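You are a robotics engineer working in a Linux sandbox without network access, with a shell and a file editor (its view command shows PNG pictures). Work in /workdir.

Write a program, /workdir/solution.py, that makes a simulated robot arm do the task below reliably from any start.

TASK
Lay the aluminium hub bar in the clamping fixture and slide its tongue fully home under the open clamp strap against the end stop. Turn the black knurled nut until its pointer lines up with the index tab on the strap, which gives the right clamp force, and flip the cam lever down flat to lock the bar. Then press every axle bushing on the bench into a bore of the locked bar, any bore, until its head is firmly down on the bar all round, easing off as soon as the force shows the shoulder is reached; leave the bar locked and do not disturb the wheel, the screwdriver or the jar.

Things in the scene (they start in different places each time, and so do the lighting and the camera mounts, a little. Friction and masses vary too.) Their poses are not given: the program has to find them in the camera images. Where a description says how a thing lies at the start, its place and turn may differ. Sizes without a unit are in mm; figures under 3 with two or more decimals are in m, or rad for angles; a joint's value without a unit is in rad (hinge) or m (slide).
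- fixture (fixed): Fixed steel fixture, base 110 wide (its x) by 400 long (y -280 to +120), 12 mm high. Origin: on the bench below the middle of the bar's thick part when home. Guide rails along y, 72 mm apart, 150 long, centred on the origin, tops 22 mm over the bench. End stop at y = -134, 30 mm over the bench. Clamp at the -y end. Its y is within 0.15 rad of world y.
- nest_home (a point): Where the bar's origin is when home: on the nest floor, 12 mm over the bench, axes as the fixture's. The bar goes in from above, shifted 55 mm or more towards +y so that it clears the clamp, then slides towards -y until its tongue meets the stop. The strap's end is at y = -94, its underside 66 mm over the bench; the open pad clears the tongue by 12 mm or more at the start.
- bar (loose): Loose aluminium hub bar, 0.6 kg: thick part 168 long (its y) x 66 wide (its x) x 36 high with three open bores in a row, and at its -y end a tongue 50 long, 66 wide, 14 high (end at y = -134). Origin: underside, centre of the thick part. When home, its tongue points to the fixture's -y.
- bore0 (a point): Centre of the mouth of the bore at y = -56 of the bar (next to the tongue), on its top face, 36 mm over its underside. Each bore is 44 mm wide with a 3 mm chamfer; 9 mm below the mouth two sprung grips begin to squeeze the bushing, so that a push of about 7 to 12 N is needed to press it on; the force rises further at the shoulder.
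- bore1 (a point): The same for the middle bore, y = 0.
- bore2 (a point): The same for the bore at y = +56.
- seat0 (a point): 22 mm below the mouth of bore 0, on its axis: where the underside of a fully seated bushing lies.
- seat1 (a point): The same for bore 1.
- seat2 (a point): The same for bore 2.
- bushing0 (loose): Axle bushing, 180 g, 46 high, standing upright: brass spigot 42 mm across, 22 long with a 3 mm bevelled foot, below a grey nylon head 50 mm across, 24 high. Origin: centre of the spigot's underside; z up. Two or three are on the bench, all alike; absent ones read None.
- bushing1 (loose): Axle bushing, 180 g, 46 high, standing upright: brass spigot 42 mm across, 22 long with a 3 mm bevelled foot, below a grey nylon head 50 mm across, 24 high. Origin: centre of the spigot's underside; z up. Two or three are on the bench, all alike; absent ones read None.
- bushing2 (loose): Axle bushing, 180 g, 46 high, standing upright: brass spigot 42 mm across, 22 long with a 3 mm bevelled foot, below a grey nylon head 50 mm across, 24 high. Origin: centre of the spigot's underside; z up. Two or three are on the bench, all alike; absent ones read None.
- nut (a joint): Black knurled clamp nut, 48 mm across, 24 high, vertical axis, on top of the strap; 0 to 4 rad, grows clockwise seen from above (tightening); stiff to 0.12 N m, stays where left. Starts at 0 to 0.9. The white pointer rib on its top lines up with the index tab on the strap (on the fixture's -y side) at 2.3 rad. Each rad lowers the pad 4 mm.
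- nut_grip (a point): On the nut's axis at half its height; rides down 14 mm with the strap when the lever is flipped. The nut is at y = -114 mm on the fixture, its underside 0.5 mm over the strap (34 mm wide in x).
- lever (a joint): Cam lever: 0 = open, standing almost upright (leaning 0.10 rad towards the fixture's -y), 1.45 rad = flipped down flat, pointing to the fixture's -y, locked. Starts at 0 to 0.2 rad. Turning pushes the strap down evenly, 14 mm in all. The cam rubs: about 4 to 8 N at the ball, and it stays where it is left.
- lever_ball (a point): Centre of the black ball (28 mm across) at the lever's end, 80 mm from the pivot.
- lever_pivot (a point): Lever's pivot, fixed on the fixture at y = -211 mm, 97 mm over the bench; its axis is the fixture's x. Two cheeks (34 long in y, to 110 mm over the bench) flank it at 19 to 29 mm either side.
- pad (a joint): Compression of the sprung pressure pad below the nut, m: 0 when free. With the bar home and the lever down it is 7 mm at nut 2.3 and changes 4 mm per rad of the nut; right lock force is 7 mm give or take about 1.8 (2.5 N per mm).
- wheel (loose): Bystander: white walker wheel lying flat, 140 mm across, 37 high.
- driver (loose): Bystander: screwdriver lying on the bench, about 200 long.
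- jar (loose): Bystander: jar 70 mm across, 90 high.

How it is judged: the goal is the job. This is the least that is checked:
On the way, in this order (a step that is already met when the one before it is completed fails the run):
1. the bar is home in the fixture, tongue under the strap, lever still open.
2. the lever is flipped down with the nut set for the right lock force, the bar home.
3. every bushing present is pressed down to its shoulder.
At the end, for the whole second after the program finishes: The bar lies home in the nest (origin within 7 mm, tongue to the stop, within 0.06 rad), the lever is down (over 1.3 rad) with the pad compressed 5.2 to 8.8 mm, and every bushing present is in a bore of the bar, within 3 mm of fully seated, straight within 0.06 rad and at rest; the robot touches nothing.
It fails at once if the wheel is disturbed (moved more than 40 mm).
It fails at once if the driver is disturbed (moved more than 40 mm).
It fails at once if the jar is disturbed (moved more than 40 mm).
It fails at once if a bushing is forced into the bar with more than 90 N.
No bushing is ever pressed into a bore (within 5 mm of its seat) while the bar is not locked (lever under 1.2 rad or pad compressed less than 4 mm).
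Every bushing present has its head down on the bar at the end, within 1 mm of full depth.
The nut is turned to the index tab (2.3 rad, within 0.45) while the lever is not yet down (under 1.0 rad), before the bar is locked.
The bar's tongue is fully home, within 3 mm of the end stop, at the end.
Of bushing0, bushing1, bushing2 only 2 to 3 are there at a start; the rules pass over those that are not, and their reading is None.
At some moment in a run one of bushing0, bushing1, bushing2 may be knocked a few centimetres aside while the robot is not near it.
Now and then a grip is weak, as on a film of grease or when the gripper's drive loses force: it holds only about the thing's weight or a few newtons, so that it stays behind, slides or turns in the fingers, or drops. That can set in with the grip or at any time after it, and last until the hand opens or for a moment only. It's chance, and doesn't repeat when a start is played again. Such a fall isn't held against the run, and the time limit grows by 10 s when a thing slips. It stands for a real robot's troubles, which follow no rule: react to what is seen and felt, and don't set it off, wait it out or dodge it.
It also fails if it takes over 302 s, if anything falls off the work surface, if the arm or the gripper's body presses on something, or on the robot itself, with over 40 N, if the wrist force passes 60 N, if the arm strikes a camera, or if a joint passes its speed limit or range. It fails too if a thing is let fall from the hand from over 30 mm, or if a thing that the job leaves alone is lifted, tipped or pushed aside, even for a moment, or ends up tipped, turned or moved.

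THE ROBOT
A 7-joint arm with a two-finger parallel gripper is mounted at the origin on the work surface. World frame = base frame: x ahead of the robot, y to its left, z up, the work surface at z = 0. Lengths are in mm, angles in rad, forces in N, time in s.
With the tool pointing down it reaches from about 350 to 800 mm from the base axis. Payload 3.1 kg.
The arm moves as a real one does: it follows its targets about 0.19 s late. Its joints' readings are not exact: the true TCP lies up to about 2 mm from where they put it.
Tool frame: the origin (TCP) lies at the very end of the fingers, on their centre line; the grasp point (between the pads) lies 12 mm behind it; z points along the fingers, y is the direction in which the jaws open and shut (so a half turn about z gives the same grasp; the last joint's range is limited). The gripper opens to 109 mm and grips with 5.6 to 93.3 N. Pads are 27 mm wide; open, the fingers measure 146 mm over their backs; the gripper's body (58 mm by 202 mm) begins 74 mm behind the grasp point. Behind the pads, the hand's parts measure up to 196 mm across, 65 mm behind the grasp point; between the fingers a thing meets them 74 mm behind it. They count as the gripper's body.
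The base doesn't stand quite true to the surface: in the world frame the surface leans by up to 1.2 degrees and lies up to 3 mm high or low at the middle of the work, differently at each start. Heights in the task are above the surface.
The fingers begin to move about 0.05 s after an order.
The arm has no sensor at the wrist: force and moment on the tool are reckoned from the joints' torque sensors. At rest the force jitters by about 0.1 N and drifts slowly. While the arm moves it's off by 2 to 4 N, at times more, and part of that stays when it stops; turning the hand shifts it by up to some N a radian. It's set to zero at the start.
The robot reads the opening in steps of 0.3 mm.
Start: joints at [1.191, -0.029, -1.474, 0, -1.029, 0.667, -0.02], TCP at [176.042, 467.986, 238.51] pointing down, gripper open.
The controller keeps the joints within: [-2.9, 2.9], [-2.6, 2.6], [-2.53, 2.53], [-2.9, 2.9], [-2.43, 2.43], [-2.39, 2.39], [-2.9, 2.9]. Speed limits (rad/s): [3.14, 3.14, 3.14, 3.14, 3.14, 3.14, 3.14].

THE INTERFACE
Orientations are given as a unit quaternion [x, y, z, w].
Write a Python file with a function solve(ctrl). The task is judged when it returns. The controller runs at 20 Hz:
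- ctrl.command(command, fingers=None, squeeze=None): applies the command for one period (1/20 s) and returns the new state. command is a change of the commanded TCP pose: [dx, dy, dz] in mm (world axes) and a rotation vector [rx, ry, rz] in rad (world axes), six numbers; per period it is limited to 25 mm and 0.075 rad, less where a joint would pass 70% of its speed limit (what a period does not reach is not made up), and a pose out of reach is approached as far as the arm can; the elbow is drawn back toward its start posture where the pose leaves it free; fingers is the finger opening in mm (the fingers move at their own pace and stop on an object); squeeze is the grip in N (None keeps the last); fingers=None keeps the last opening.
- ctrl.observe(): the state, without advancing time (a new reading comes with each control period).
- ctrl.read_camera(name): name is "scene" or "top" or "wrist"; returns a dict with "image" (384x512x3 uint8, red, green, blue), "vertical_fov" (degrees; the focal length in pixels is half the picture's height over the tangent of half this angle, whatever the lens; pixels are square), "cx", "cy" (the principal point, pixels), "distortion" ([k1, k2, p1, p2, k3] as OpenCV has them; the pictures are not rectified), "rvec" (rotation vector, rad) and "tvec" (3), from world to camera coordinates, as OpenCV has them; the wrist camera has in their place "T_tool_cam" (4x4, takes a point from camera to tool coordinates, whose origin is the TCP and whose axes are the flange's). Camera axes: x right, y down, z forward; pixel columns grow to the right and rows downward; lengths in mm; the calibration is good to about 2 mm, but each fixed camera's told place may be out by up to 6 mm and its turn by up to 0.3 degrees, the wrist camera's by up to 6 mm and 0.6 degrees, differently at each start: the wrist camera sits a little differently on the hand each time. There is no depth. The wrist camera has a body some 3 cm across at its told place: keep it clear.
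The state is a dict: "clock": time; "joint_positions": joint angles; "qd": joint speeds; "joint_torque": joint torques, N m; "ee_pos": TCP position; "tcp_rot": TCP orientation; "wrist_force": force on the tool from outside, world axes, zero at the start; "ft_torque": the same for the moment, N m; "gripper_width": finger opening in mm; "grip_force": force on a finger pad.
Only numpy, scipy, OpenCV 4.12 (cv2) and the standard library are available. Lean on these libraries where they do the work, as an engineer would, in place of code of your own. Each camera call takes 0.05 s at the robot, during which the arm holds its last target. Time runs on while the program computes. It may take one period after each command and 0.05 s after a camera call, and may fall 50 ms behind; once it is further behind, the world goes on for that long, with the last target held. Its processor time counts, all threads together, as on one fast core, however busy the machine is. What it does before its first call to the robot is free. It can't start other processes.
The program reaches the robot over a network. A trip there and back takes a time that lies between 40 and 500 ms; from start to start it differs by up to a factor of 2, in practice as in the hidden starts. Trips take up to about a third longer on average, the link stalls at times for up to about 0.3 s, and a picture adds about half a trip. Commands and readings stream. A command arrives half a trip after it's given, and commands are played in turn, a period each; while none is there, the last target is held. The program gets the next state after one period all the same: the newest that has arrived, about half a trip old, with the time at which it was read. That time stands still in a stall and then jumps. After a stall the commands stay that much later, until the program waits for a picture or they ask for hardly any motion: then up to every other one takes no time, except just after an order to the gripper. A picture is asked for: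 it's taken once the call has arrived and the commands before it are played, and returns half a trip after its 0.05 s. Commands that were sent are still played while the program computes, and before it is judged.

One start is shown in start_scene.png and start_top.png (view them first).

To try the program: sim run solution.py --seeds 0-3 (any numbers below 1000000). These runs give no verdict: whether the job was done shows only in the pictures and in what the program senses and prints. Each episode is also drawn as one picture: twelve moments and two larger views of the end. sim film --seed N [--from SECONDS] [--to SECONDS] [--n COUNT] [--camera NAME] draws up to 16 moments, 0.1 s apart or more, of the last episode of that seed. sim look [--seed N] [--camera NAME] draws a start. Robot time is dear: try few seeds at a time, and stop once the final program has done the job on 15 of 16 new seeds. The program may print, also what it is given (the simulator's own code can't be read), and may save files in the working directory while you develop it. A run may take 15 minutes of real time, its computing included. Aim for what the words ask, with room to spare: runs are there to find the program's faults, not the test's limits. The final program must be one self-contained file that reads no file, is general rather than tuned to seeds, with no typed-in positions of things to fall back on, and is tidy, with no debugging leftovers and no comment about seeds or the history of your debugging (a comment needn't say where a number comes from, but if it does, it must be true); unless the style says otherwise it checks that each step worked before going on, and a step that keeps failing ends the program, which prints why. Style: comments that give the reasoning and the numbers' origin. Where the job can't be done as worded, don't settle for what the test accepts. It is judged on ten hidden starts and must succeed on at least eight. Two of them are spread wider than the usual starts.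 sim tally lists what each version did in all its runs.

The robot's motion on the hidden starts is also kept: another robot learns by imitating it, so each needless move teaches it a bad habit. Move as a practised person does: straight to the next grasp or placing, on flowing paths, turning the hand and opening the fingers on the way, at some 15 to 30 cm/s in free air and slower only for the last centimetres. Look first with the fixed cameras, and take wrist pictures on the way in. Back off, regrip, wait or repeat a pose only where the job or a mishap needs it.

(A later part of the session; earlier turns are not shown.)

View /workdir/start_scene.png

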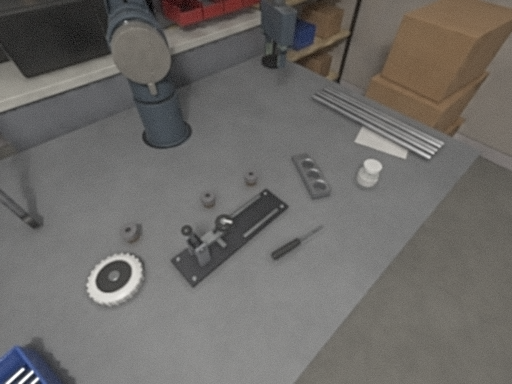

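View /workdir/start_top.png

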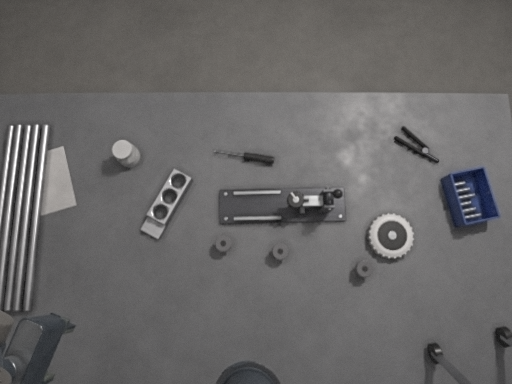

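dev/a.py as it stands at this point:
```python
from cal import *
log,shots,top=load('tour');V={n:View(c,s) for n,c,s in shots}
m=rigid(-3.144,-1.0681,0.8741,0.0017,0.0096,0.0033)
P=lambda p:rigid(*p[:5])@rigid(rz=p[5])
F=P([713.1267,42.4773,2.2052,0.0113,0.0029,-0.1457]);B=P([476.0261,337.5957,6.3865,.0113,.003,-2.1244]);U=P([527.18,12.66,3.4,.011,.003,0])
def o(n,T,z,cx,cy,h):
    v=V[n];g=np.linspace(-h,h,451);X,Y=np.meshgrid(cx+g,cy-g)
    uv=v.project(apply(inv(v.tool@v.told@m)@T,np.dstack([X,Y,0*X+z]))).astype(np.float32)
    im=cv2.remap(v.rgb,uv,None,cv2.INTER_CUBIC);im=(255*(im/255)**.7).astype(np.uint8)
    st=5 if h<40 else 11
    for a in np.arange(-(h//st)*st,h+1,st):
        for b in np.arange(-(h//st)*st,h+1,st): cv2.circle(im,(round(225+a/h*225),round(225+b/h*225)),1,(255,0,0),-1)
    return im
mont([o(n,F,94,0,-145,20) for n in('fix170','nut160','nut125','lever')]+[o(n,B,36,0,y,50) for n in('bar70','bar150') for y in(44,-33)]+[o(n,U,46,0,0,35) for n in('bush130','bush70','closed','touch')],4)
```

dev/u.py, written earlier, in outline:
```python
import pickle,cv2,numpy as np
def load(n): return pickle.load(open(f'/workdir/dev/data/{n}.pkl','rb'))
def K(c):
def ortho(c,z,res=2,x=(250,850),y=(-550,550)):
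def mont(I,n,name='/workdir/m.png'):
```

```bash
cd /workdir; cat > solution.py <<'E'
"""Clamp the hub bar in its fixture and press the axle bushings into it.

The top camera (3 mm a pixel) finds everything to about a centimetre.  A wrist
picture on the way in to each grasp or placing is then matched against the
thing's edges.  All matches feed one filter, which also learns how the wrist
camera really sits and how the bench leans.  Contacts are made with the target
held only a few millimetres ahead of the hand, so the arm's own give bounds the
force however late the readings come.

Units: mm, rad, N, s.  Sizes are the task's unless marked "measured"; those were
taken from wrist pictures or from the arm's readings.
"""
from collections import deque

import cv2
import numpy as np
from scipy.linalg import block_diag
from scipy.spatial import ConvexHull
from scipy.spatial.transform import Rotation

PI = np.pi
inv = np.linalg.inv
norm = np.linalg.norm

# Arm
PERIOD = 0.05
START_TCP = (176.042, 467.986, 238.51)
FAST = 280.0        # free air
NEAR = 90.0         # the last centimetres to a thing
ACCEL = 800.0       # full speed within 50 mm
TURN_ARM = 200.0    # a radian counts as this much path: 1.4 rad/s at FAST, limit 1.5
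WRIST_RANGE = 2.8   # the last joint stops at 2.9
TRIES = 4           # goes at one step before giving up

# Things, each in its own frame
FLOOR, RAIL_TOP = 12.0, 22.0
BAR_TOP = 36.0
BORES = (-56.0, 0.0, 56.0)
BAR_BALANCE = -15.0  # y of the centre of mass, roughly, from the shape
LAY_SHIFT = 60.0     # 55 or more clears the clamp
NUT_Y, NUT_SET = -114.0, 2.3
HUB_TOP = 106.4      # bright disc on the nut, lever open; measured
TAB_TOP = 94.0       # index tab, 10 below the nut's top; measured
LEVER_DOWN = 1.45
SPIGOT, BUSHING_TOP = 22.0, 46.0
BUSHING_GRIP = 29.0  # fingertips: 17 mm of the head held, 7 mm over the bar when seated


class GiveUp(Exception):
    """A step keeps failing."""


class Mishap(Exception):
    """One go at a step failed; another may work."""


class Dropped(Mishap):
    """The fingers have lost what they held."""


# ------------------------------------------------------------------ geometry

def wrap(angle):
    return (angle + PI) % (2 * PI) - PI


def rigid(x=0.0, y=0.0, z=0.0, rx=0.0, ry=0.0, rz=0.0):
    """4x4 pose from a position and a rotation vector."""
    T = np.eye(4)
    T[:3, :3] = cv2.Rodrigues(np.array([rx, ry, rz], float))[0]
    T[:3, 3] = x, y, z
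    return T


def apply(T, points):
    return np.asarray(points, float) @ T[:3, :3].T + T[:3, 3]


def yaw_of(T):
    return np.arctan2(T[1, 0] - T[0, 1], T[0, 0] + T[1, 1])


def lean_of(T):
    return np.arccos(np.clip(T[2, 2], -1, 1))


def corners(xs, ys, zs):
    return np.array([(x, y, z) for x in xs for y in ys for z in zs], float)


# Poses are planned for the "hand": the tool frame turned over, so that z points
# up the fingers, x to the side with the camera, and y still along the jaws.
FLIP = np.diag([-1.0, 1.0, -1.0, 1.0])


def hand_pose(state):
    return rigid(*state["ee_pos"], *Rotation.from_quat(state["tcp_rot"]).as_rotvec()) @ FLIP


def wrist_angle(T):
    """The last joint is at zero when the camera's side faces away from the base."""
    return wrap(yaw_of(T) - np.arctan2(T[1, 3], T[0, 3]))


def to_coords(T):
    """Hand pose as (x, y, z, lean about x, lean about y, yaw).  The yaw is unwrapped
    so that a straight line between two of these stays in the last joint's range."""
    lean = np.array([-T[1, 2], T[0, 2]]) / np.sinc(lean_of(T) / PI)
    return np.r_[T[:3, 3], lean, np.arctan2(T[1, 3], T[0, 3]) + wrist_angle(T)]


def to_pose(q):
    return rigid(*q[:5]) @ rigid(rz=q[5])


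def turn_between(A, B):
    return abs(to_coords(A)[5] - to_coords(B)[5])


def ball_at(angle):
    """Centre of the lever's ball in the fixture's frame."""
    return np.array([0, -211 - 80 * np.sin(angle + 0.1), 97 + 80 * np.cos(angle + 0.1)])


# ------------------------------------------------------------------ outlines
# An outline is a list of short pieces of edge: (five points, sign).  Pieces run
# anticlockwise round a face, which is brighter (+1) or darker (-1) than what lies
# beside it, or either (0), depending on the light.

def line(a, b, pieces=1, sign=0):
    share = np.linspace(0.15 / pieces, 1 - 0.15 / pieces, 5 * pieces).reshape(pieces, 5, 1)
    return [(p, sign) for p in np.add(a, share * np.subtract(b, a))]


def circle(x, y, z, radius, pieces, sign):
    a = np.linspace(0, 2 * PI, 5 * pieces, endpoint=False).reshape(pieces, 5)
    ring = np.stack([x + radius * np.cos(a), y + radius * np.sin(a), np.full_like(a, z)], -1)
    return [(p, sign) for p in ring]


def oblong(x0, x1, y0, y1, z, across, along, sign):
    c = [(x0, y0, z), (x1, y0, z), (x1, y1, z), (x0, y1, z), (x0, y0, z)]
    return sum((line(c[i], c[i + 1], along if i % 2 else across, sign) for i in range(4)), [])


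def finger_outline(width):
    """Silhouette of both fingers in the hand's frame; measured."""
    edges = []
    for side in (1, -1):
        def at(x, y, z):
            return x, side * (width / 2 + y), z
        edges += line(at(13.45, 8.5, 0), at(13.45, 14.5, 0), 2)     # finger's end
        edges += line(at(12.45, 1, 0), at(12.45, 7, 0))             # pad's end
        edges += line(at(13.45, 16.2, 0), at(13.45, 17.75, 40), 3)  # finger's back
        edges += line(at(-12.45, -0.1, 1), at(-12.45, -0.1, 12), 2)  # pad's far side
    return edges


# Measured: rails 10 wide; the four screw heads; the nut's disc; the bar's slight
# waist; where a bore's chamfer turns dark; the bushing's dark centre and flat top.
FIXTURE_EDGES = (
    oblong(-55, 55, -280, 120, FLOOR, 2, 8, 0)
    + oblong(36, 46, -75, 75, RAIL_TOP, 1, 5, 1) + oblong(-46, -36, -75, 75, RAIL_TOP, 1, 5, 1)
    + sum((circle(x, y, 17.4, 5.95, 6, 1) for x in (-40, 40) for y in (100, -262)), []))
HUB_EDGES = circle(0, NUT_Y, HUB_TOP, 9.9, 8, 1)
BAR_EDGES = (
    line((-32, 84, BAR_TOP), (32, 84, BAR_TOP), 3) + line((-32, -84, BAR_TOP), (32, -84, BAR_TOP), 2)
    + line((-32, -134, 14), (32, -134, 14), 3)
    + sum((line((s * 33, -134, 14), (s * 33, -95, 14))
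           + line((s * 32.6, -84, BAR_TOP), (s * 31.6, -30, BAR_TOP), 2)
           + line((s * 31.6, -30, BAR_TOP), (s * 31.6, 30, BAR_TOP), 2)
           + line((s * 31.6, 30, BAR_TOP), (s * 32.6, 84, BAR_TOP), 2) for s in (1, -1)), [])
    + sum((circle(0, y, 35.5, 23.9, 10, -1) for y in BORES), []))
BUSHING_EDGES = circle(0, 0, 46.7, 9.05, 12, -1) + circle(0, 0, BUSHING_TOP, 23.8, 8, 0)

# Points whose hull covers a thing, to blank what it hides from the camera.
BAR_HULL = np.r_[corners((-35, 35), (-86, 86), (0, 37)), corners((-35, 35), (-136,), (0, 15))]
BUSHING_HULL = np.vstack([p for z in (0, 47) for p, _ in circle(0, 0, z, 27, 3, 0)])


# ------------------------------------------------------------------ pictures

CELL = 2.5  # plan views have about the top camera's resolution and span the arm's reach
GRID = np.stack(np.meshgrid(np.arange(180, 900, CELL), np.arange(-620, 680, CELL), indexing="ij"), -1)


def sample(image, pixels):
    flat = pixels.reshape(-1, pixels.shape[-2], 2).astype(np.float32)
    return cv2.remap(image, flat, None, cv2.INTER_LINEAR).reshape(pixels.shape[:-1])


class View:
    """A rectified picture, the camera's pose, and the pixels that show the scene."""
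    BORDER = 40  # room for the rectified corners and for searching past them

    def __init__(self, shot, pose):
        rows, cols = shot["image"].shape[:2]
        focal = rows / 2 / np.tan(np.radians(shot["vertical_fov"]) / 2)
        K = np.array([[focal, 0, shot["cx"]], [0, focal, shot["cy"]], [0, 0, 1]])
        self.K = K.copy()
        self.K[:2, 2] += self.BORDER
        u, v = cv2.initUndistortRectifyMap(
            K, np.asarray(shot["distortion"], float), None, self.K,
            (cols + 2 * self.BORDER, rows + 2 * self.BORDER), cv2.CV_32FC1)
        self.colour = cv2.remap(shot["image"].astype(np.float32), u, v, cv2.INTER_LINEAR,
                                borderMode=cv2.BORDER_REPLICATE)
        self.grey = cv2.cvtColor(self.colour, cv2.COLOR_RGB2GRAY)
        self.clear = ((u > 2) & (u < cols - 3) & (v > 2) & (v < rows - 3)).astype(np.float32)
        self.pose = pose

    def pixels(self, in_camera):
        p = in_camera @ self.K.T
        return p[..., :2] / np.maximum(p[..., 2:], 10)

    def project(self, in_world):
        return self.pixels(apply(inv(self.pose), in_world))

    def without(self, hulls):
        """The clear pixels less those behind the given sets of world points."""
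        clear = self.clear.copy()
        for hull in hulls:
            cv2.fillConvexPoly(clear, cv2.convexHull(self.project(hull).round().astype(np.int32)), 0)
        return clear

    def plan(self, image, plane):
        """The image as it falls on the z = 0 plane of the pose `plane`, cell for cell as GRID."""
        M = inv(self.pose) @ plane @ rigid(*GRID[0, 0])
        H = self.K @ np.c_[M[:3, 1] * CELL, M[:3, 0] * CELL, M[:3, 3]]
        return cv2.warpPerspective(image, H, GRID.shape[1::-1], flags=cv2.INTER_LINEAR | cv2.WARP_INVERSE_MAP)

    def log_plan(self, plane):
        """Log brightness, so that contrasts do not depend on the lighting."""
        return np.log((self.plan(self.grey, plane) + 10) / 128)


def edge_normals(pixels):
    """Unit vectors across each projected piece, into its face."""
    along = np.gradient(pixels, axis=1, edge_order=2)
    along /= norm(along, axis=-1, keepdims=True) + 1e-9
    return np.stack([along[..., 1], -along[..., 0]], -1)


def nearest_edges(view, pixels, signs, reach):
    """Move each piece onto the best edge within `reach` pixels: (pixels, normals, contrast)."""
    normals = edge_normals(pixels)
    steps = np.arange(-reach - 1, reach + 1.01, 0.5)
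    profile = sample(view.grey, pixels[:, :, None] + normals[:, :, None] * steps[:, None]).mean(1)
    slope, steps = profile[:, 2:] - profile[:, :-2], steps[1:-1]
    slope = np.where(signs[:, None] == 0, abs(slope), slope * signs[:, None])
    best = (slope * np.exp(-0.5 * (steps / reach) ** 2))[:, 1:-1].argmax(1) + 1
    before, top, after = (slope[np.arange(len(slope)), best + k] for k in (-1, 0, 1))
    vertex = np.clip(0.5 * (before - after) / np.minimum(before - 2 * top + after, -1e-6), -1, 1)
    return pixels + normals * (steps[best] + 0.5 * vertex)[:, None, None], normals, top


def slide_outline(view, clear, guesses, signs, reach):
    """Slide each projected guess up to `reach` pixels; return the one that lies best on edges."""
    soft = cv2.GaussianBlur(view.grey, (0, 0), 1.3)
    gx, gy = (cv2.Sobel(soft, cv2.CV_32F, *order, scale=1 / 8) for order in ((1, 0), (0, 1)))
    gain = clear / (np.hypot(gx, gy) + 3)  # a glint counts little more than a faint edge
    wx, wy = (np.lib.stride_tricks.sliding_window_view(np.pad(g * gain, reach), (2 * reach + 1,) * 2)
              for g in (gx, gy))
    signs = np.repeat(signs, 5).astype(np.float32)[:, None, None]
    found = []
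    for pixels in guesses:
        u, v = np.clip(pixels.reshape(-1, 2).round().astype(int), 0, np.array(soft.shape[::-1]) - 1).T
        n = edge_normals(pixels).reshape(-1, 2, 1, 1).astype(np.float32)
        slope = wx[v, u] * n[:, 0] + wy[v, u] * n[:, 1]
        _, score, _, at = cv2.minMaxLoc(np.where(signs == 0, abs(slope), slope * signs).sum(0))
        found.append((score, pixels + np.subtract(at, reach)))
    return max(found, key=lambda f: f[0])[1]


class Tracker:
    """A tree of frames, each with a small unknown error, kept in one iterated Kalman filter."""
    EDGE_NOISE = 0.7  # pixels; about three times the measured scatter, as pieces err together

    def __init__(self):
        self.frames = {}
        self.errors = np.zeros(0)
        self.cov = np.zeros((0, 0))

    def put(self, name, parent, guess, spread):
        """Start a frame afresh at `guess` in its parent; `spread` is (x, y, z, rx, ry, rz)."""
        if name in self.frames:
            slot = self.frames[name][2]
        else:
            slot = np.arange(6) + len(self.errors)
            self.errors, self.cov = np.r_[self.errors, np.zeros(6)], block_diag(self.cov, np.eye(6))
        self.frames[name] = parent, guess, slot
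        self.errors[slot] = self.cov[slot, :] = self.cov[:, slot] = 0
        self.cov[slot, slot] = np.square(spread)

    def pose(self, name, errors=None):
        errors = self.errors if errors is None else errors
        parent, guess, slot = self.frames[name]
        local = guess @ rigid(*errors[slot])
        return local if parent is None else self.pose(parent, errors) @ local

    def between(self, base, name, errors=None):
        return inv(self.pose(base, errors)) @ self.pose(name, errors)

    def _slots(self, name):
        parent, _, slot = self.frames[name]
        return set(slot) | (self._slots(parent) if parent else set())

    def match(self, view, name, outline, reach=0, nudges=(np.eye(4),), hidden=()):
        """Fit a frame's outline to a wrist picture, first searching `reach` pixels round each of
        the nudged poses.  The estimate is updated, and True returned, only if it fits well."""
        points, signs = (np.array(part) for part in zip(*outline))
        clear = view.without(hidden)

        def drawn(errors, nudge=np.eye(4)):
            return view.pixels(apply(self.between("camera", name, errors) @ nudge, points))

        errors, prior = self.errors.copy(), inv(self.cov)
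        pixels = drawn(errors)
        if reach:
            pixels = slide_outline(view, clear, [drawn(errors, n) for n in nudges], signs, reach)
        for window in (4, 3, 2, 2):
            edges, normals, contrast = nearest_edges(view, pixels, signs, window)
            visible = sample(clear, pixels).min(1) > 0.99
            usable = visible & (contrast > 3)  # grey levels; image noise gives 1 to 2

            def misfit(errors):
                return ((drawn(errors) - edges) * normals).sum(-1).mean(1)

            miss, slopes = misfit(errors), np.zeros((len(points), len(errors)))
            for k in self._slots(name) ^ self._slots("camera"):
                slopes[:, k] = (misfit(errors + 1e-5 * (np.arange(len(errors)) == k)) - miss) / 1e-5
            left = np.zeros(len(points))
            for _ in range(5):  # reweighting (Cauchy) lets stray edges drop out
                weighted = slopes.T * (usable / (self.EDGE_NOISE ** 2 + left ** 2))
                information = prior + weighted @ slopes
                step = -np.linalg.solve(information, weighted @ miss + prior @ (errors - self.errors))
                left = miss + slopes @ step
            errors += step
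            pixels = drawn(errors)
        agreeing = (usable & (abs(misfit(errors)) < 1.0)).sum()
        good = agreeing >= max(8, 0.45 * visible.sum())
        if good:
            self.errors, self.cov = errors, inv(information)
        return good


# ------------------------------------------------------------------ finding things in plan views

def patch(half_x, half_y, yaw=0.0):
    """Coordinates of a kernel's cells in a frame turned by yaw."""
    nx, ny = int(half_x / CELL), int(half_y / CELL)
    x, y = np.mgrid[-nx:nx + 1, -ny:ny + 1] * CELL
    return np.cos(yaw) * x + np.sin(yaw) * y, np.cos(yaw) * y - np.sin(yaw) * x


def ring(inner, outer):
    radius = np.hypot(*patch(outer, outer))
    return (radius >= inner) & (radius <= outer)


def mean_over(plan, mask):
    return cv2.filter2D(plan, -1, (mask / mask.sum()).astype(np.float32))


def scatter_over(plan, mask):
    return np.sqrt(np.maximum(mean_over(plan * plan, mask) - mean_over(plan, mask) ** 2, 0))


def quarter_means(plan, inner, outer):
    x, y = patch(outer, outer)
    return np.array([mean_over(plan, ring(inner, outer) & quarter)
                     for quarter in (x >= abs(y), -x >= abs(y), y >= abs(x), -y >= abs(x))])


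def peak(score):
    cell = np.unravel_index(score.argmax(), score.shape)
    return score[cell], GRID[cell]


def covered(posts, margin):
    """Cells within `margin` of the posts (x, y, top, radius)."""
    mask = np.zeros(GRID.shape[:2], np.uint8)
    for x, y, _, radius in posts:
        row, col = (np.array([x, y]) - GRID[0, 0]) / CELL
        cv2.circle(mask, (round(col), round(row)), round((radius + margin) / CELL), 1, -1)
    return mask > 0


def find_fixture(view):
    """A plate darker than both the bench round it and its two rails."""
    plan, found = view.log_plan(rigid(z=18)), []
    for yaw in np.arange(-0.3, 0.31, 0.03):
        x, y = patch(130, 230, yaw)
        y = y - 80  # the kernel is centred on the plate
        plate = (abs(x) < 55) & (y > -280) & (y < 120)
        rails = (abs(abs(x) - 41) < 5) & (abs(y) < 75)
        bare = plate & ~rails & ~((abs(x) < 50) & (y < -85) & (y > -255))
        bench = (abs(x) < 70) & (y > -295) & (y < 135) & ~plate
        kernel = (rails / rails.sum() + bench / bench.sum()) / 2 - bare / bare.sum()
        score, xy = peak(cv2.filter2D(plan, -1, kernel.astype(np.float32)))
        found.append((score, rigid(*xy, rz=yaw) @ rigid(y=80)))
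    score, pose = max(found, key=lambda f: f[0])
    if score < 0.15:  # measured 0.34 and up
        raise GiveUp("the fixture is not in the top picture")
    return pose


def find_bar(view, taken):
    """Three dark bores in a row; the tongue is at the end that has edges beyond them."""
    plan, found = view.log_plan(rigid(z=BAR_TOP)), []
    bore = quarter_means(plan, 24, 31).min(0) - mean_over(plan, ring(0, 18))
    bore[taken] = -1
    for yaw in np.arange(0, PI, 0.04):
        cells = np.array([np.cos(yaw), -np.sin(yaw)]) * BORES[2] / CELL
        a, b = (cv2.warpAffine(bore, np.c_[np.eye(2), s * cells], bore.shape[::-1]) for s in (1, -1))
        score, xy = peak(np.minimum(bore, np.minimum(a, b)) + (bore + a + b) / 3)
        found.append((score, rigid(*xy, rz=yaw)))
    score, pose = max(found, key=lambda f: f[0])
    if score < 0.4:  # measured 0.9 and up
        raise GiveUp("the bar is not in the top picture")

    def tongue_edges(T):
        along, across = np.meshgrid(np.linspace(-1, 1, 9), np.arange(-8, 9, 2.0))
        total = 0
        for x, y in ((33 + across, 12 * along - 114), (across - 33, 12 * along - 114), (24 * along, across - 134)):
            level = np.log(sample(view.grey, view.project(apply(T, np.dstack([x, y, 0 * x + 14])))) + 10)
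            total += np.sqrt(abs(np.median(level[2:] - level[:-2], 1)).max())
        return total

    return max((pose, pose @ rigid(rz=PI)), key=tongue_edges)


def find_wheel(view):
    """A white rim round a dark hub."""
    plan = view.log_plan(rigid(z=30))
    return peak(2 * mean_over(plan, ring(46, 62)) - mean_over(plan, ring(18, 36))
                - mean_over(plan, ring(74, 84)))[1]


def find_jar(view, taken):
    """An even white lid, brighter than its surroundings."""
    plan = view.log_plan(rigid(z=90))
    score = mean_over(plan, ring(0, 27)) - mean_over(plan, ring(35, 45)) - 2 * scatter_over(plan, ring(0, 27))
    return peak(np.where(taken, -1, score))[1]


def find_bushings(view, bench, taken):
    """Upright bushings, best first, and the cells that were searched.  The head is as grey as
    the bench, so what is sought is its dark centre within an even ring."""
    plane = bench @ rigid(z=BUSHING_TOP)
    plan, head = view.log_plan(plane), ring(13, 21)
    searched = (mean_over(view.plan(view.clear, plane), ring(0, 23)) > 0.99) & ~taken
    contrast = quarter_means(plan, 13, 21).min(0) - mean_over(plan, ring(0, 7))
    scores, places = searched * contrast / (scatter_over(plan, head) + 0.03), []
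    while len(places) < 3:
        score, xy = peak(scores)
        if score < 3.0:
            break
        places.append(apply(bench, [*xy, 0])[:2])
        scores[covered([(*xy, 0, 25)], 15)] = 0
    return places, searched


def read_nut(view, fixture, angles, slack):
    """Which of the angles puts the white pointer where the picture has it.  The nut's
    axis is sought within `slack` of where the fixture's pose puts it."""
    shifts = np.arange(-slack, slack + 0.1, 1.0)
    centres = corners(shifts, NUT_Y + shifts, (HUB_TOP,))

    def level(points):
        return np.log(sample(view.grey, view.project(apply(fixture, points))) + 10)

    disc, collar = (np.vstack([p for p, _ in circle(0, 0, 0, r, 4, 0)]) for r in (7, 15))
    centre = centres[(level(centres[:, None] + disc) - level(centres[:, None] + collar)).mean(1).argmax()]
    bearing = (NUT_SET - angles - PI / 2)[:, None, None]  # the tab lies towards -y; clockwise is positive
    out = np.dstack([np.cos(bearing), np.sin(bearing), 0 * bearing])
    side = np.cross([0, 0, 1], out)
    spine = centre + [0, 0, 1] + out * np.linspace(12, 22, 8)[:, None]
    # The rib is 5 wide (measured): compare it with the black on either side.
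    on, off = (np.mean([level(spine + d * side) for d in offsets], (0, 2))
               for offsets in ((-2, -1, 0, 1, 2), (-6, -4, 4, 6)))
    return angles[(on - off).argmax()], (on - off).max()


def read_lever(view, fixture, angles):
    """Which of the angles puts the ball's outline on edges, and the share of it that is."""
    found = []
    for angle in angles:
        centre = apply(inv(view.pose) @ fixture, ball_at(angle))
        facing = np.cross([0, 0, 1], centre / norm(centre))
        facing *= np.arcsin(norm(facing)) / norm(facing)
        rim = np.array([p for p, _ in circle(0, 0, 0, 14.05, 16, 0)])
        pixels = view.pixels(apply(rigid(*centre, *facing), rim))
        edges, _, contrast = nearest_edges(view, pixels, np.zeros(16), 3)
        visible = sample(view.clear, pixels).min(1) > 0.99
        fit = visible * np.tanh(contrast / 6) * np.exp(-0.5 * (norm(edges - pixels, axis=-1)[:, 2] / 2) ** 2)
        found.append((angle, fit.sum() / max(visible.sum(), 8)))
    return max(found, key=lambda f: f[1])


# ------------------------------------------------------------------ clearances
# Obstacles are upright posts (x, y, top, radius).  The hand and its load are boxes
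# (x, y, half x, half y, underside) in the hand's frame, open upwards.

def posts_at(T, posts):
    posts = np.array(posts, float)
    return np.c_[apply(T, posts[:, :3]), posts[:, 3]]


def hand_boxes(opening):
    finger = (146 - 109) / 4  # half its thickness
    return [(0, opening / 2 + finger, 13.5, finger, 0), (0, -opening / 2 - finger, 13.5, finger, 0),
            (0, 0, 29, 101, 77)]


def gaps(T, boxes, posts):
    """Sideways and upward gap between each box and each post."""
    local, boxes = apply(inv(T), posts[:, :3]), np.array(boxes, float)[:, None]
    outside = np.maximum(abs(local[:, :2] - boxes[..., :2]) - boxes[..., 2:4], 0)
    return norm(outside, axis=-1) - posts[:, 3], boxes[..., 4] - local[:, 2]


def crowding(T, opening, posts):
    """Cost of a grasp that leaves the hand less than 12 mm of room; 1 at 8 mm."""
    return (max(0, 12 - np.maximum(*gaps(T, hand_boxes(opening), posts)).min()) / 4) ** 2


def route(start, end, boxes, posts):
    """Poses along the straight way from start to end, arched over whatever stands near it."""
    margin = 16  # covers the top camera's error and the rounding of corners
    a, b = to_coords(start), to_coords(end)
    profile = [(0, -1e3), (1, -1e3), (0, a[2]), (1, b[2])]
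    for share in np.linspace(0, 1, 31):
        q = a + share * (b - a)
        beside, above = gaps(rigid(*q[:3], rz=q[5]), boxes, posts)
        if (beside < margin).any():
            profile.append((share, q[2] + margin - above[beside < margin].min()))
    arch = sorted(profile[k] for k in ConvexHull(profile).vertices if k > 1)
    poses = [to_pose(a + share * (b - a)) for share, _ in arch]
    for T, (_, height) in zip(poses, arch):
        T[2, 3] = height
    return poses + [end]


# ------------------------------------------------------------------ the arm

class Arm:
    SCALE = np.array([1, 1, 1, TURN_ARM, TURN_ARM, TURN_ARM])

    def __init__(self, ctrl):
        self.ctrl = ctrl
        self.state = ctrl.observe()
        self.recent = deque([self.state], maxlen=8)
        # Until it first moves the arm hangs a centimetre below its target, the stated start.
        self.start = self.target = rigid(*START_TCP, rz=yaw_of(self.pose))
        self.opening, self.squeeze = 109.0, 30.0
        self.held_width = None

    @property
    def pose(self):
        return hand_pose(self.state)

    @property
    def width(self):
        return self.state["gripper_width"]

    def step(self, target=None):
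        target = self.target if target is None else target
        turn = Rotation.from_matrix(target[:3, :3] @ self.target[:3, :3].T).as_rotvec()
        change = np.r_[target[:3, 3] - self.target[:3, 3], turn]
        self.target = target
        self.state = self.ctrl.command(change, fingers=self.opening, squeeze=self.squeeze)
        if self.state["clock"] > self.recent[-1]["clock"]:  # a stalled link repeats its reading
            self.recent.append(self.state)

    def wait(self, done, seconds=2.5):
        for _ in range(round(seconds / PERIOD)):
            if done():
                return True
            self.step()
        return False

    def rate(self, key):
        """How fast a reading has changed over the last two periods."""
        old, new = self.recent[max(-3, -len(self.recent))], self.recent[-1]
        return norm(new[key] - old[key]) / max(new["clock"] - old["clock"], 1e-3)

    def lost_grip(self):
        return self.held_width is not None and self.width < self.held_width - 8

    def move(self, *legs):
        """One flowing motion through the legs (pose, speed), with rounded corners."""
        knots, limits = [to_coords(self.target) * self.SCALE], []
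        for pose, speed in legs:
            knot = to_coords(pose) * self.SCALE
            if norm(knot - knots[-1]) > 0.05:
                knots.append(knot)
                limits.append(speed)
        if not limits:
            return
        marks = np.r_[0, np.cumsum(norm(np.diff(knots, axis=0), axis=1))]
        along = np.linspace(0, marks[-1], int(marks[-1]) + 5)
        limit = np.array(limits, float)[np.searchsorted(marks[1:-1], along)]
        # Averaging over 50 mm of path rounds a corner by at most 9 mm; the window
        # narrows towards the ends, which stay straight.
        half = np.minimum(25, 0.55 * np.minimum(along, marks[-1] - along))
        window = along[:, None] + half[:, None] * np.linspace(-1, 1, 51)
        path = np.array([np.interp(window, marks, c).mean(1) for c in np.transpose(knots)]).T
        steps = np.maximum(norm(np.diff(path, axis=0), axis=1), 1e-6)
        bend = norm(np.diff(np.diff(path, axis=0) / steps[:, None], axis=0), axis=1) / steps[1:]
        speed = np.minimum(limit, np.r_[0, np.sqrt(1.5 * ACCEL / (bend + 1e-9)), 0])
        for k in range(len(steps)):
            speed[k + 1] = min(speed[k + 1], np.sqrt(speed[k] ** 2 + 2 * ACCEL * steps[k]))
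        for k in reversed(range(len(steps))):
            speed[k] = min(speed[k], np.sqrt(speed[k + 1] ** 2 + 2 * ACCEL * steps[k]))
        times = np.r_[0, np.cumsum(2 * steps / (speed[1:] + speed[:-1]))]
        now, pace, lost_at = 0.0, 1.0, None
        while now < times[-1] and pace > 0:
            now += pace * PERIOD
            self.step(to_pose([np.interp(now, times, c) for c in path.T] / self.SCALE))
            if self.lost_grip():  # brake along the path
                lost_at, pace = self.pose if lost_at is None else lost_at, pace - 0.25
        if lost_at is not None:
            self.held_width = None
            raise Dropped("it slipped out of the fingers", lost_at)

    def settle(self):
        """Come to rest in free air."""
        def arrived():
            return (norm(self.state["ee_pos"] - self.target[:3, 3]) < 3 and self.rate("ee_pos") < 25
                    and turn_between(self.pose, self.target) < 0.015)
        if not self.wait(arrived):
            self.target = self.pose  # the controller drops what it could not reach

    def feel(self, direction, expected, beyond, force, speed):
        """Advance until `force` stops the hand, then ease off.  Returns how far past the
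        `expected` distance that was, or None if nothing is met within `beyond` of it."""
        start = self.target
        zero = np.median([s["wrist_force"] for s in self.recent], 0)  # the reading drifts with the pose
        # The arm gives like a spring, softer further out (measured: 9 N/mm at 460 mm),
        # so capping the target's lead caps the force near 40 N whatever the delay.
        stiffness = 9 * 460 / norm(start[:2, 3])
        sent = 0.0
        for _ in range(round((8 + (expected + beyond) / 3) / PERIOD)):
            gone = (self.state["ee_pos"] - start[:3, 3]) @ direction
            push = min((zero - s["wrist_force"]) @ direction for s in list(self.recent)[-2:])
            if push > force and (self.rate("ee_pos") < 2 or push > force + 10):
                self.step(rigid(*(gone + 0.3) * direction) @ start)
                return gone - expected
            if self.lost_grip():
                self.held_width = None
                raise Dropped("it slipped out of the fingers", self.pose)
            if gone > expected + beyond:
                break
            # Past the point where the force should be reached, creep.
            ahead = max(min(sent + speed * PERIOD, expected + force / stiffness), sent + 2.5 * PERIOD)
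            sent = max(sent, min(ahead, gone + 40 / stiffness))
            self.step(rigid(*sent * direction) @ start)
        return None

    def grip(self, squeeze, narrowest, widest):
        before = self.width
        self.opening, self.squeeze = 0.0, squeeze
        self.wait(lambda: self.width < before - 2 and self.rate("gripper_width") < 5)
        if not narrowest < self.width < widest:
            raise Mishap(f"the fingers closed to {self.width:.0f} mm")
        self.held_width = self.width

    def release(self, opening):
        """Open the fingers and wait until they are clear of what they held."""
        free = min(self.width + 4, opening - 1)
        self.opening, self.held_width = opening, None
        self.wait(lambda: self.width > free)


# ------------------------------------------------------------------ the job

def raised(T, height):
    return T @ rigid(z=height)


class Job:
    ON_BENCH = (10, 10, 0.7, 0.003, 0.003, 0.06)  # spread of a thing found by the top camera

    def __init__(self, ctrl):
        self.ctrl, self.arm, self.tracker = ctrl, Arm(ctrl), Tracker()
        self.lever = 0.1     # middle of its starting range, until it is seen
        self.nut = None
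        self.bystanders = np.zeros((0, 4))
        self.standing = []   # (x, y) of the bushings on the bench
        self.filled = []     # y of the bores that hold one
        # The bench leans about the middle of the arm's reach; spreads are half the stated bounds.
        self.tracker.put("lean", None, rigid(x=550), (0.01, 0.01, 2, 0.01, 0.01, 1e-4))
        self.tracker.put("bench", "lean", rigid(x=-550), (0.01, 0.01, 0.01, 1e-4, 1e-4, 1e-4))

    # -- seeing

    def where(self, name):
        """A frame's pose as the arm must aim for it: measured from the hand in the last
        picture, which cancels the error of the joint readings thereabouts."""
        return self.seen_from @ self.tracker.between("hand", name)

    def on_bench(self, xy, yaw=0.0):
        """Pose, in the bench's frame, of a thing standing at a world (x, y)."""
        return rigid(*apply(inv(self.where("bench")), [*xy, 0])[:2], rz=yaw)

    def top_picture(self):
        shot = self.ctrl.read_camera("top")
        return View(shot, inv(rigid(*np.ravel(shot["tvec"]), *np.ravel(shot["rvec"]))))

    def wrist_picture(self):
        first = "camera" not in self.tracker.frames
        if not first:
            self.arm.settle()
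        shot = self.ctrl.read_camera("wrist")
        self.arm.state = self.ctrl.observe()
        self.seen_from, width = self.arm.pose, self.arm.width
        self.tracker.put("hand", None, self.seen_from, (0.4, 0.4, 0.3, 0.001, 0.001, 0.002))
        view = View(shot, None)
        if first:  # the fingers show how the camera really sits on the hand
            self.tracker.put("camera", "hand", FLIP @ shot["T_tool_cam"], (3, 3, 3, 0.006, 0.006, 0.006))
            if not self.tracker.match(view, "hand", finger_outline(width), 24, [rigid(z=z) for z in (-5, 0, 5)]):
                print("the fingers are unclear in the wrist picture; starting from the told mount")
        view.pose = self.where("camera")
        # What the hand hides: its body, the fingers and their slides (measured, with a margin).
        parts = [corners((-29, 29.5), (-101, 101), (86, 90))]
        for side in (1, -1):
            parts.append(corners((-15, 15.5), side * (width / 2 + np.array([-1.5, 20])), (-1, 70)))
            parts.append(corners((-20, 25), side * (width / 2 + np.array([-3, 48])), (70, 86)))
        view.clear = view.without(apply(self.seen_from, part) for part in parts)
        return view

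    def survey(self):
        """Find everything in the top picture, before the arm gets in its way."""
        view = self.top_picture()
        self.wrist_picture()
        fixture = find_fixture(view)
        self.tracker.put("fixture", "bench", fixture, self.ON_BENCH)
        self.nut = read_nut(view, fixture, np.arange(0, 0.91, 0.03), 7)[0]
        wheel = (*find_wheel(view), 37, 72)
        taken = covered([*self.fixture_posts(), wheel, self.parked_hand()], 5)
        self.tracker.put("bar", "bench", find_bar(view, taken), self.ON_BENCH)
        taken |= covered(self.bar_posts(), 5)
        self.bystanders = np.array([wheel, (*find_jar(view, taken), 90, 36)])
        self.standing = find_bushings(view, np.eye(4), taken)[0]

    @staticmethod
    def parked_hand():
        """What the hand hides from the top camera while it is at the start."""
        return START_TCP[0], START_TCP[1] + 110, 0, 130

    def update_bushings(self, view):
        """Take the bushings' places from a wrist picture, as one may have been knocked aside."""
        view.pose = self.where("camera")
        taken = covered([*self.fixture_posts(), *self.bar_posts(), *self.bystanders], 0)
        seen, _ = find_bushings(view, self.where("bench"), taken)
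        fresh, known = list(seen), list(self.standing)
        while fresh and known:  # pair them off, nearest first
            gap, i, k = min((norm(a - b), i, k) for i, a in enumerate(fresh) for k, b in enumerate(known))
            if gap > 80:
                break
            del fresh[i], known[k]
        self.standing = seen + known
        return seen

    def match_fixture(self, view, reach=0, hidden=()):
        edges = FIXTURE_EDGES + (HUB_EDGES if self.lever < 0 else [])
        hidden = [apply(self.where("bar"), BAR_HULL), *hidden]
        nudges = [rigid(z=z, rz=a) for z in (-4, 0, 4) for a in (-0.03, -0.015, 0, 0.015, 0.03)]
        return self.tracker.match(view, "fixture", edges, reach, nudges, hidden)

    # -- what is in the way

    def fixture_posts(self):
        plate = [(x, y, RAIL_TOP, 15) for x in (-41, -14, 14, 41) for y in np.linspace(-266, 106, 20)]
        clamp = [(0, NUT_Y, HUB_TOP + 2, 26), (0, -160, TAB_TOP, 24), (0, -211, 112, 38)]
        lever = [(*ball_at(self.lever + a) + (0, 0, 14), 14) for a in (-0.1, 0.1)]
        return posts_at(self.where("fixture"), plate + clamp + lever)

    def bar_posts(self):
        return posts_at(self.where("bar"), [(x, y, BAR_TOP, 18) for x in (-17, 17)
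                                            for y in np.linspace(-118, 68, 10)])

    def obstacles(self, with_bar=True):
        loose = [*self.bystanders, *((*xy, BUSHING_TOP, 25) for xy in self.standing)]
        posts = [self.fixture_posts(), posts_at(self.where("bench"), loose)]
        if with_bar:
            posts.append(self.bar_posts())
            posts += [posts_at(self.seat(y), [(0, 0, BUSHING_TOP, 25)]) for y in self.filled]
        return np.vstack(posts)

    def seat(self, bore):
        return self.where("bar") @ rigid(y=bore, z=BAR_TOP - SPIGOT)

    def way_to(self, goal, lift=0.0, load=(), with_bar=True):
        """Legs of a free move to goal that first draws back by `lift`."""
        boxes = hand_boxes(max(self.arm.opening, self.arm.width)) + list(load)
        start = raised(self.arm.target, lift)
        return [(T, FAST) for T in [start] + route(start, goal, boxes, self.obstacles(with_bar))]

    def descend(self, grasp, clear):
        """Make the last correction on the way down, finishing it `clear` above the grasp."""
        self.arm.move((raised(grasp, clear), FAST), (raised(grasp, 20), FAST), (grasp, NEAR))

    def attempt(self, what, step, recover=None):
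        for left in reversed(range(TRIES)):
            try:
                return step()
            except Mishap as mishap:
                print(f"{what}: {mishap.args[0]}")
                if not left:
                    raise GiveUp(f"{what} failed {TRIES} times; last: {mishap.args[0]}") from None
                if recover:
                    recover(mishap)

    # -- the bar

    def bar_in_nest(self):
        bar = self.tracker.between("fixture", "bar")
        return abs(bar[0, 3]) < 6 and abs(yaw_of(bar)) < 0.08 and bar[1, 3] < 100 and abs(bar[2, 3] - FLOOR) < 4

    def plan_bar_grasp(self, sides=(PI / 2, -PI / 2)):
        """(hand's pose on the bar, opening): across the bar near its balance point, shifted or
        raised only if a neighbour is in the way, from the side that needs least turning."""
        bar, nest, posts = self.where("bar"), self.where("fixture"), self.obstacles(with_bar=False)

        def turning(side):
            pick = bar @ rigid(y=BAR_BALANCE, rz=side)
            return (turn_between(self.arm.target, pick) + turn_between(pick, nest @ rigid(rz=side))
                    + 100 * (abs(wrist_angle(pick)) > WRIST_RANGE - 0.15))

        side = min(sides, key=turning)
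        # Fingertips 16 over the underside pass 6 over the rails; at 22 the hand passes 9 over the jar.
        options = [(y, z, opening) for y in np.arange(-45, 41, 10) for z in (16, 22) for opening in (86, 76)]
        y, z, opening = min(options, key=lambda o: (
            crowding(bar @ rigid(0, o[0], o[1], rz=side), o[2], posts)
            + abs(o[0] - BAR_BALANCE) / 15 + o[1] / 20 - o[2] / 25))
        return rigid(0, y, z, rz=side), opening

    def pick_bar(self):
        arm = self.arm
        hold, arm.opening = self.plan_bar_grasp()
        expected = self.where("bar")
        # From 120 mm up and a little back the whole bar is in the picture.
        arm.move(*self.way_to(expected @ hold @ rigid(x=-20, z=120)))
        view = self.wrist_picture()
        nudges = [rigid(z=z, rz=a) for z in (-6, 0, 6) for a in (-0.08, -0.04, 0, 0.04, 0.08)]
        if not self.tracker.match(view, "bar", BAR_EDGES, 30, nudges):
            raise Mishap("it is not where it was expected")
        self.update_bushings(view)
        hold, arm.opening = self.plan_bar_grasp([yaw_of(hold)])
        self.descend(self.where("bar") @ hold, 60)
        arm.grip(60, 58, 70)
        return hold

    def lay_bar(self, hold):
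        """Carry the bar to the fixture and lower it between the rails; returns how it is held."""
        arm, tracker = self.arm, self.tracker
        middle = apply(inv(hold), [0, -25, 0])
        load = [(middle[0], 0, 109, 33, middle[2])]
        # The bar hides what is under it, so the fixture is viewed from just short of it.
        side = np.sign(tracker.between("fixture", "bar")[0, 3] - 20)
        viewpoint = self.where("fixture") @ rigid(105 * side, LAY_SHIFT, 72) @ hold
        arm.move(*self.way_to(viewpoint, 45, load, with_bar=False))
        view = self.wrist_picture()
        hold = self.check_hold(view, "bar", BAR_EDGES, hold)
        if not self.match_fixture(view, 32):
            raise Mishap("the fixture is unclear in the wrist picture")
        nest = self.where("fixture")
        above = nest @ rigid(0, LAY_SHIFT, RAIL_TOP + 3) @ hold
        arm.move(*self.way_to(raised(above, 25), 0, load, with_bar=False), (above, NEAR))
        past = arm.feel(-nest[:3, 2], RAIL_TOP + 3 - FLOOR, 5, 6, 30)
        if past is not None and past < -6:
            raise Mishap("it came down on a rail")
        return hold

    def check_hold(self, view, name, edges, hold):
        """See how a thing sits in the fingers: it can slide between the pads or turn about
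        the jaws' axis.  Returns the hand's pose on the thing."""
        tracker = self.tracker
        tracker.put("pads", "hand", rigid(z=10), (5, 0.3, 6, 0.005, 0.1, 0.005))
        tracker.put(name, "pads", inv(raised(hold, 10)), (0.01, 0.01, 0.01, 1e-4, 1e-4, 1e-4))
        slips = [inv(hold) @ rigid(z=z, ry=a) @ hold for z in (0, -6, -12) for a in np.arange(-0.3, 0.31, 0.1)]
        if not (tracker.match(view, name, edges, 5) or tracker.match(view, name, edges, 30, slips)):
            raise Mishap("it has turned in the fingers")
        slip = rigid(z=-10) @ tracker.between("hand", "pads")
        if norm(slip[:3, 3]) < 2.5 and lean_of(slip) < 0.04:  # within what the picture can tell
            return hold
        print(f"the {name} has slipped {norm(slip[:3, 3]):.0f} mm and {lean_of(slip):.2f} rad in the fingers")
        return tracker.between(name, "hand")

    def load_bar(self):
        arm, tracker = self.arm, self.tracker
        hold = self.pick_bar()
        if not self.bar_in_nest():
            hold = self.lay_bar(hold)
        nest = self.where("fixture")
        short = (inv(nest) @ arm.target @ inv(hold))[1, 3]
        tracker.put("bar", "fixture", rigid(z=FLOOR), (2, 10, 0.1, 0.001, 0.001, 0.02))
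        arm.move((rigid(*-nest[:3, 1] * max(short - 3, 0)) @ arm.target, NEAR))
        past = arm.feel(-nest[:3, 1], min(short, 3), 5, 8, 20)
        arm.release(76)
        view = self.view_nut()
        if not tracker.match(view, "bar", BAR_EDGES, 12):
            raise Mishap("it is not in the nest")
        short = tracker.between("fixture", "bar")[1, 3]
        if short > (1.0 if past is None else 2.0):
            raise Mishap(f"it is {short:.1f} mm short of the stop")
        return view

    # -- the nut

    def nut_grasp(self):
        """(hand's pose on the nut, turn to make).  The hand's body meets the lever's ball when
        the jaws are within 0.42 rad of the fixture's y, so a stroke is centred on the fixture's
        x and kept to 2.2 rad.  The fingertips pass 2 mm over the index tab."""
        turn = np.clip(NUT_SET - self.nut, -2.2, 2.2)
        nut = self.where("fixture") @ rigid(0, NUT_Y, TAB_TOP + 2)

        def cost(middle):
            first, last = (nut @ rigid(rz=middle + s * turn / 2) for s in (1, -1))
            return (turn_between(self.arm.target, first)
                    + 100 * max(0, abs(wrist_angle(first)) - WRIST_RANGE, abs(wrist_angle(last)) - WRIST_RANGE))

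        return nut @ rigid(rz=min((PI / 2, -PI / 2), key=cost) + turn / 2), turn

    def view_nut(self):
        self.arm.move(*self.way_to(raised(self.nut_grasp()[0], 36), 30))
        view = self.wrist_picture()
        self.match_fixture(view, 5)
        return view

    def see_pointer(self, view):
        view.pose = self.where("camera")
        self.nut, contrast = read_nut(view, self.where("fixture"), np.arange(-0.2, 4.1, 0.01), 2)
        if contrast < 0.2:
            raise GiveUp("the nut's pointer cannot be seen")

    def set_nut(self, view):
        arm = self.arm
        self.see_pointer(view)
        for _ in range(TRIES):
            grasp, turn = self.nut_grasp()
            arm.opening = 66
            arm.move((grasp, FAST if turn_between(arm.target, grasp) > 0.3 else NEAR))
            try:
                arm.grip(35, 42, 56)
                arm.move((grasp @ rigid(rz=-turn), FAST))
                arm.settle()
            except Mishap as mishap:
                print(f"turning the nut: {mishap.args[0]}")
            arm.release(66)
            view = self.wrist_picture()
            self.match_fixture(view)
            self.tracker.match(view, "bar", BAR_EDGES)
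            self.see_pointer(view)
            if abs(self.nut - NUT_SET) < 0.12:  # the pointer's tip is then within the tab's width
                return
        raise GiveUp(f"the nut stays at {self.nut:.2f} rad")

    # -- the lever

    def flip_lever(self):
        """Take the ball with the jaws along the pivot's axis, so that it can roll between the
        pads, and lead it round its arc."""
        arm = self.arm
        side = np.copysign(PI / 2, wrist_angle(arm.target))

        def at(angle):
            return self.where("fixture") @ rigid(*ball_at(angle) - (0, 0, 12), rz=side)

        def see(angles):
            view = self.wrist_picture()
            self.match_fixture(view)
            view.pose = self.where("camera")
            return read_lever(view, self.where("fixture"), angles)

        arm.opening = 66
        arm.move(*self.way_to(at(self.lever - 0.1), 36))
        angle, fit = see(np.arange(-0.1, 0.35, 0.01))
        self.lever = angle
        arm.move((at(angle), NEAR))
        arm.grip(20, 15, 32)
        arm.move(*((at(a), 120) for a in np.linspace(angle, LEVER_DOWN - 0.03, 20)))
        past = arm.feel(-self.where("fixture")[:3, 2], 2.4, 3, 5, 20)
        arm.release(66)
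        self.lever, fit = see(np.arange(1.0, 1.6, 0.01))

    # -- the bushings

    def plan_bushing_grasp(self, bushing):
        """(hand's pose, opening) with room for the fingers and the least turning, there and on
        to the bar, where the jaws must lie across the row of bores."""
        posts, bar = self.obstacles(), self.where("bar")
        posts = posts[norm(posts[:, :2] - bushing[:2, 3], axis=1) > 15]
        options = []
        for yaw in yaw_of(bar) - yaw_of(bushing) + np.arange(-PI, PI, PI / 24):
            grasp = bushing @ rigid(z=BUSHING_GRIP, rz=yaw)
            if abs(wrist_angle(grasp)) < WRIST_RANGE:
                turning = (turn_between(self.arm.target, grasp)
                           + min(turn_between(grasp, bar @ rigid(rz=s)) for s in (PI / 2, -PI / 2)))
                options += [(crowding(grasp, opening, posts) + turning / 2 - opening / 30, grasp, opening)
                            for opening in (68, 59)]
        return min(options, key=lambda o: o[0])[1:]

    def pick_bushing(self):
        arm, tracker = self.arm, self.tracker
        place = min(self.standing, key=lambda xy: norm(xy - arm.target[:2, 3]))
        grasp, opening = self.plan_bushing_grasp(self.where("bench") @ self.on_bench(place))
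        # From 80 mm up the picture also covers where a knock may have sent it.
        arm.move(*self.way_to(grasp @ rigid(x=-15, z=80), 30))
        view = self.wrist_picture()
        seen = self.update_bushings(view)
        if not seen:
            raise Mishap("it is not where it was expected")
        place = min(seen, key=lambda xy: norm(xy - place))
        tracker.put("bushing", "bench", self.on_bench(place), self.ON_BENCH)
        if not tracker.match(view, "bushing", BUSHING_EDGES, 8):
            raise Mishap("it is unclear in the wrist picture")
        grasp, arm.opening = self.plan_bushing_grasp(self.where("bushing"))
        self.descend(grasp, 45)
        arm.grip(45, 42, 54)
        self.standing = [xy for xy in self.standing if xy is not place]

    def press_bushing(self):
        arm, tracker = self.arm, self.tracker
        self.pick_bushing()
        hold = rigid(z=BUSHING_GRIP)
        bore = min((y for y in BORES if y not in self.filled),
                   key=lambda y: norm(self.seat(y)[:2, 3] - arm.target[:2, 3]))
        across = min((rigid(rz=s) for s in (PI / 2, -PI / 2)),
                     key=lambda R: turn_between(arm.target, self.seat(bore) @ R))
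        load = [(0, 0, 22, 22, -BUSHING_GRIP)]
        arm.move(*self.way_to(raised(self.seat(bore), SPIGOT + 20) @ across @ hold, 35, load))
        view = self.wrist_picture()
        hold = self.check_hold(view, "bushing", BUSHING_EDGES, hold)
        hidden = [apply(T, BUSHING_HULL) for T in [self.where("bushing"), *map(self.seat, self.filled)]]
        self.match_fixture(view, hidden=hidden)
        tracker.match(view, "bar", BAR_EDGES, hidden=hidden)
        seat = self.seat(bore)
        arm.move((raised(seat, SPIGOT + 1) @ across @ hold, NEAR))
        past = arm.feel(-seat[:3, 2], SPIGOT + 1, 4, 20, 30)
        arm.release(68)
        view = self.wrist_picture()
        tracker.put("bushing", "bar", rigid(y=bore, z=BAR_TOP - SPIGOT), (0.5, 0.5, 8, 0.01, 0.01, 0.01))
        tracker.match(view, "bushing", BUSHING_EDGES, 20)
        print("past", past, "proud", tracker.between("bar", "bushing")[:3, 3] - (0, bore, 14))
        self.filled.append(bore)

    def run(self):
        self.survey()
        self.set_nut(self.load_bar())
        self.flip_lever()
        while self.standing:
            self.press_bushing()
        self.arm.move((raised(self.arm.target, 70), FAST))
        self.arm.settle()


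def solve(ctrl):
    cv2.setNumThreads(1)
    try:
        Job(ctrl).run()
    except GiveUp as reason:
        print(f"giving up: {reason}")
E
cat > dev/hook.py <<'E'

# ---- development instrumentation
import pickle, sys, time, traceback
np.set_printoptions(suppress=True,precision=2,linewidth=200)
class Rec:
    def __init__(s,c): s.c=c; s.log=[]; s.shots=[]; s.fits=[]; s.job=None
    def observe(s): return s.c.observe()
    def command(s,cmd,**k):
        st=s.c.command(cmd,**k); s.log.append((s.job.arm.target.copy(),k,st)); return st
    def read_camera(s,n):
        c=s.c.read_camera(n); s.shots.append((n,c,s.c.observe())); return c
def DBG(self,view,name,pixels,usable,visible,res,good):
    r=REC; e=self.errors[self.frames[name][2]]
    r.fits.append((len(r.shots)-1,name,pixels,usable,visible,res,good,self.pose(name),self.errors[self.frames['camera'][2]].copy(),r.job.lever))
    print('  %.1f #%d match %s %s %d/%d/%d'%(r.c.observe()['clock'],len(r.shots)-1,name,'ok' if good else 'BAD',(usable&(abs(res)<1)).sum(),usable.sum(),visible.sum()),e[:3],e[3:]*1000)
def _wrap(o,n,f):
    g=getattr(o,n) if not isinstance(o,dict) else o[n]
    def h(*a,**k):
        i=len(REC.log); r=g(*a,**k); print('  %.1f %s'%(REC.c.observe()['clock'],n),f(r,a,i)); return r
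    if isinstance(o,dict): o[n]=h
    else: setattr(o,n,h)
_wrap(Arm,'feel',lambda r,a,i:(r if r is None else round(float(r),2),'dur %.1f'%((len(REC.log)-i)/20),'dF',REC.log[-1][2]['wrist_force']-REC.log[i-1][2]['wrist_force']))
_wrap(Arm,'grip',lambda r,a,i:(round(a[0].width,1),round(a[0].state['grip_force'],1)))
_wrap(globals(),'read_nut',lambda r,a,i:np.array(r))
_wrap(globals(),'read_lever',lambda r,a,i:np.array(r))
_wrap(Job,'check_hold',lambda r,a,i:a[0].tracker.errors[a[0].tracker.frames['pads'][2]]*[1,1,1,1e3,1e3,1e3])
_init=Job.__init__
def _i(s,c): c.job=s; _init(s,c)
Job.__init__=_i
_solve=solve
def solve(ctrl):
    global REC
    REC=Rec(ctrl)
    try: _solve(REC)
    except Exception: print(traceback.format_exc())
    finally:
        t=REC.job.tracker
        print('  mount',t.errors[t.frames['camera'][2]]*[1,1,1,1e3,1e3,1e3],'lean',t.errors[2:5]*[1,1e3,1e3])
        k=int(abs(REC.shots[0][1]['tvec'][0])*1e4)%1000000; print('key',k)
        pickle.dump((REC.log,REC.shots,REC.fits),open(f'/workdir/dev/data/r_{k}.pkl','wb'))
E
cat > dev/go.py <<'E'
import sys,re,os,subprocess
s=open('/workdir/solution.py').read()
assert s.count('        return good\n')==1
s=s.replace('        return good\n','        DBG(self,view,name,pixels,usable,visible,misfit(errors),good)\n        return good\n')+open('/workdir/dev/hook.py').read()
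if len(sys.argv)>2: s+=open(sys.argv[2]).read()
open('/workdir/dev/traced.py','w').write(s)
r=subprocess.run(['sim','run','dev/traced.py','--seeds',sys.argv[1]],cwd='/workdir',capture_output=True,text=True);t=r.stdout+r.stderr
print(t)
for blk in re.split(r'(?m)^(?=seed \d+:)',t):
    m=re.match(r'seed (\d+):.*?key (\d+)',blk,re.S)
    if m and os.path.exists(f'/workdir/dev/data/r_{m[2]}.pkl'):
        os.rename(f'/workdir/dev/data/r_{m[2]}.pkl',f'/workdir/dev/data/run{m[1]}.pkl');open(f'/workdir/dev/data/run{m[1]}.txt','w').write(blk)
E
cat > dev/show.py <<'E'
import sys;sys.path.insert(0,'/workdir')
from u import *
import solution as S
log,shots,fits=load('run'+sys.argv[1]);I=[]
sel=[int(a) for a in sys.argv[2:]] or range(len(shots));k=2 if len(sel)<=4 else 1
for i in sel:
    n,c,s=shots[i];im=cv2.resize(S.View(c,None).colour.astype(np.uint8),None,fx=k,fy=k)
    for f in fits:
        if f[0]==i:
            for p,u,v,r in zip(*f[2:6]):
                if v:
                    for q in p[::2]: cv2.circle(im,tuple((((q+.5)*k-.5)*16).astype(int)),10,(0,255,0) if u and abs(r)<1 else (255,0,0) if u else (0,0,255),-1,cv2.LINE_AA,4)
    im=im[32*k:-32*k,32*k:-32*k].copy();cv2.putText(im,'#%d %.1f'%(i,s['clock']),(5,15),0,.5,(255,255,0));I.append(im)
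mont(I,2 if k==2 else 4 if len(I)>9 else 3)
t=np.array([s['clock'] for p,q,s in log]);G=lambda k:np.array([s[k] for p,q,s in log]);c=np.array([p[:3,3] for p,q,s in log])
plot([('z',t,G('ee_pos')[:,2]),('speed',t,np.r_[0,np.linalg.norm(np.diff(c,axis=0),axis=1)*20]),('err',t,np.clip(G('ee_pos')-c,-8,8)),('F',t,G('wrist_force')),('q7',t,G('joint_positions')[:,6]),('w,gf',t,np.c_[G('gripper_width'),G('grip_force')])],'/workdir/m2.png')
E
cat > dev/offline.py <<'E'
import sys,time;sys.path.insert(0,'/workdir')
from u import *
import solution as S
np.set_printoptions(suppress=True,precision=2,linewidth=200)
cv2.setNumThreads(1)
class C:
    def __init__(s,d): s.d=d
    def observe(s): return s.d['state']
    def read_camera(s,n): return s.d[n]
pk=S.peak;sc=[]
def p(x): r=pk(x);sc.append(r[0]);return r
S.peak=p;M=[]
for s in range(32):
    j=S.Job(C(load(f'start{s}')));t=time.process_time();j.survey();t=time.process_time()-t;tr=j.tracker;h,o=j.plan_bar_grasp()
    m=tr.errors[tr.frames['camera'][2]]*[1,1,1,1e3,1e3,1e3];M.append(m)
    print(s,'%.2f'%t,len(j.standing),np.array(sc[-3:]),'nut %.2f'%j.nut,j.bystanders[1,:2],m,h[1:3,3],o,'%.1f'%np.maximum(*S.gaps(j.where('bar')@h,S.hand_boxes(o),j.obstacles(False))).min())
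print(np.mean(M,0),np.std(M,0))
E
cd dev; python3 offline.py
```

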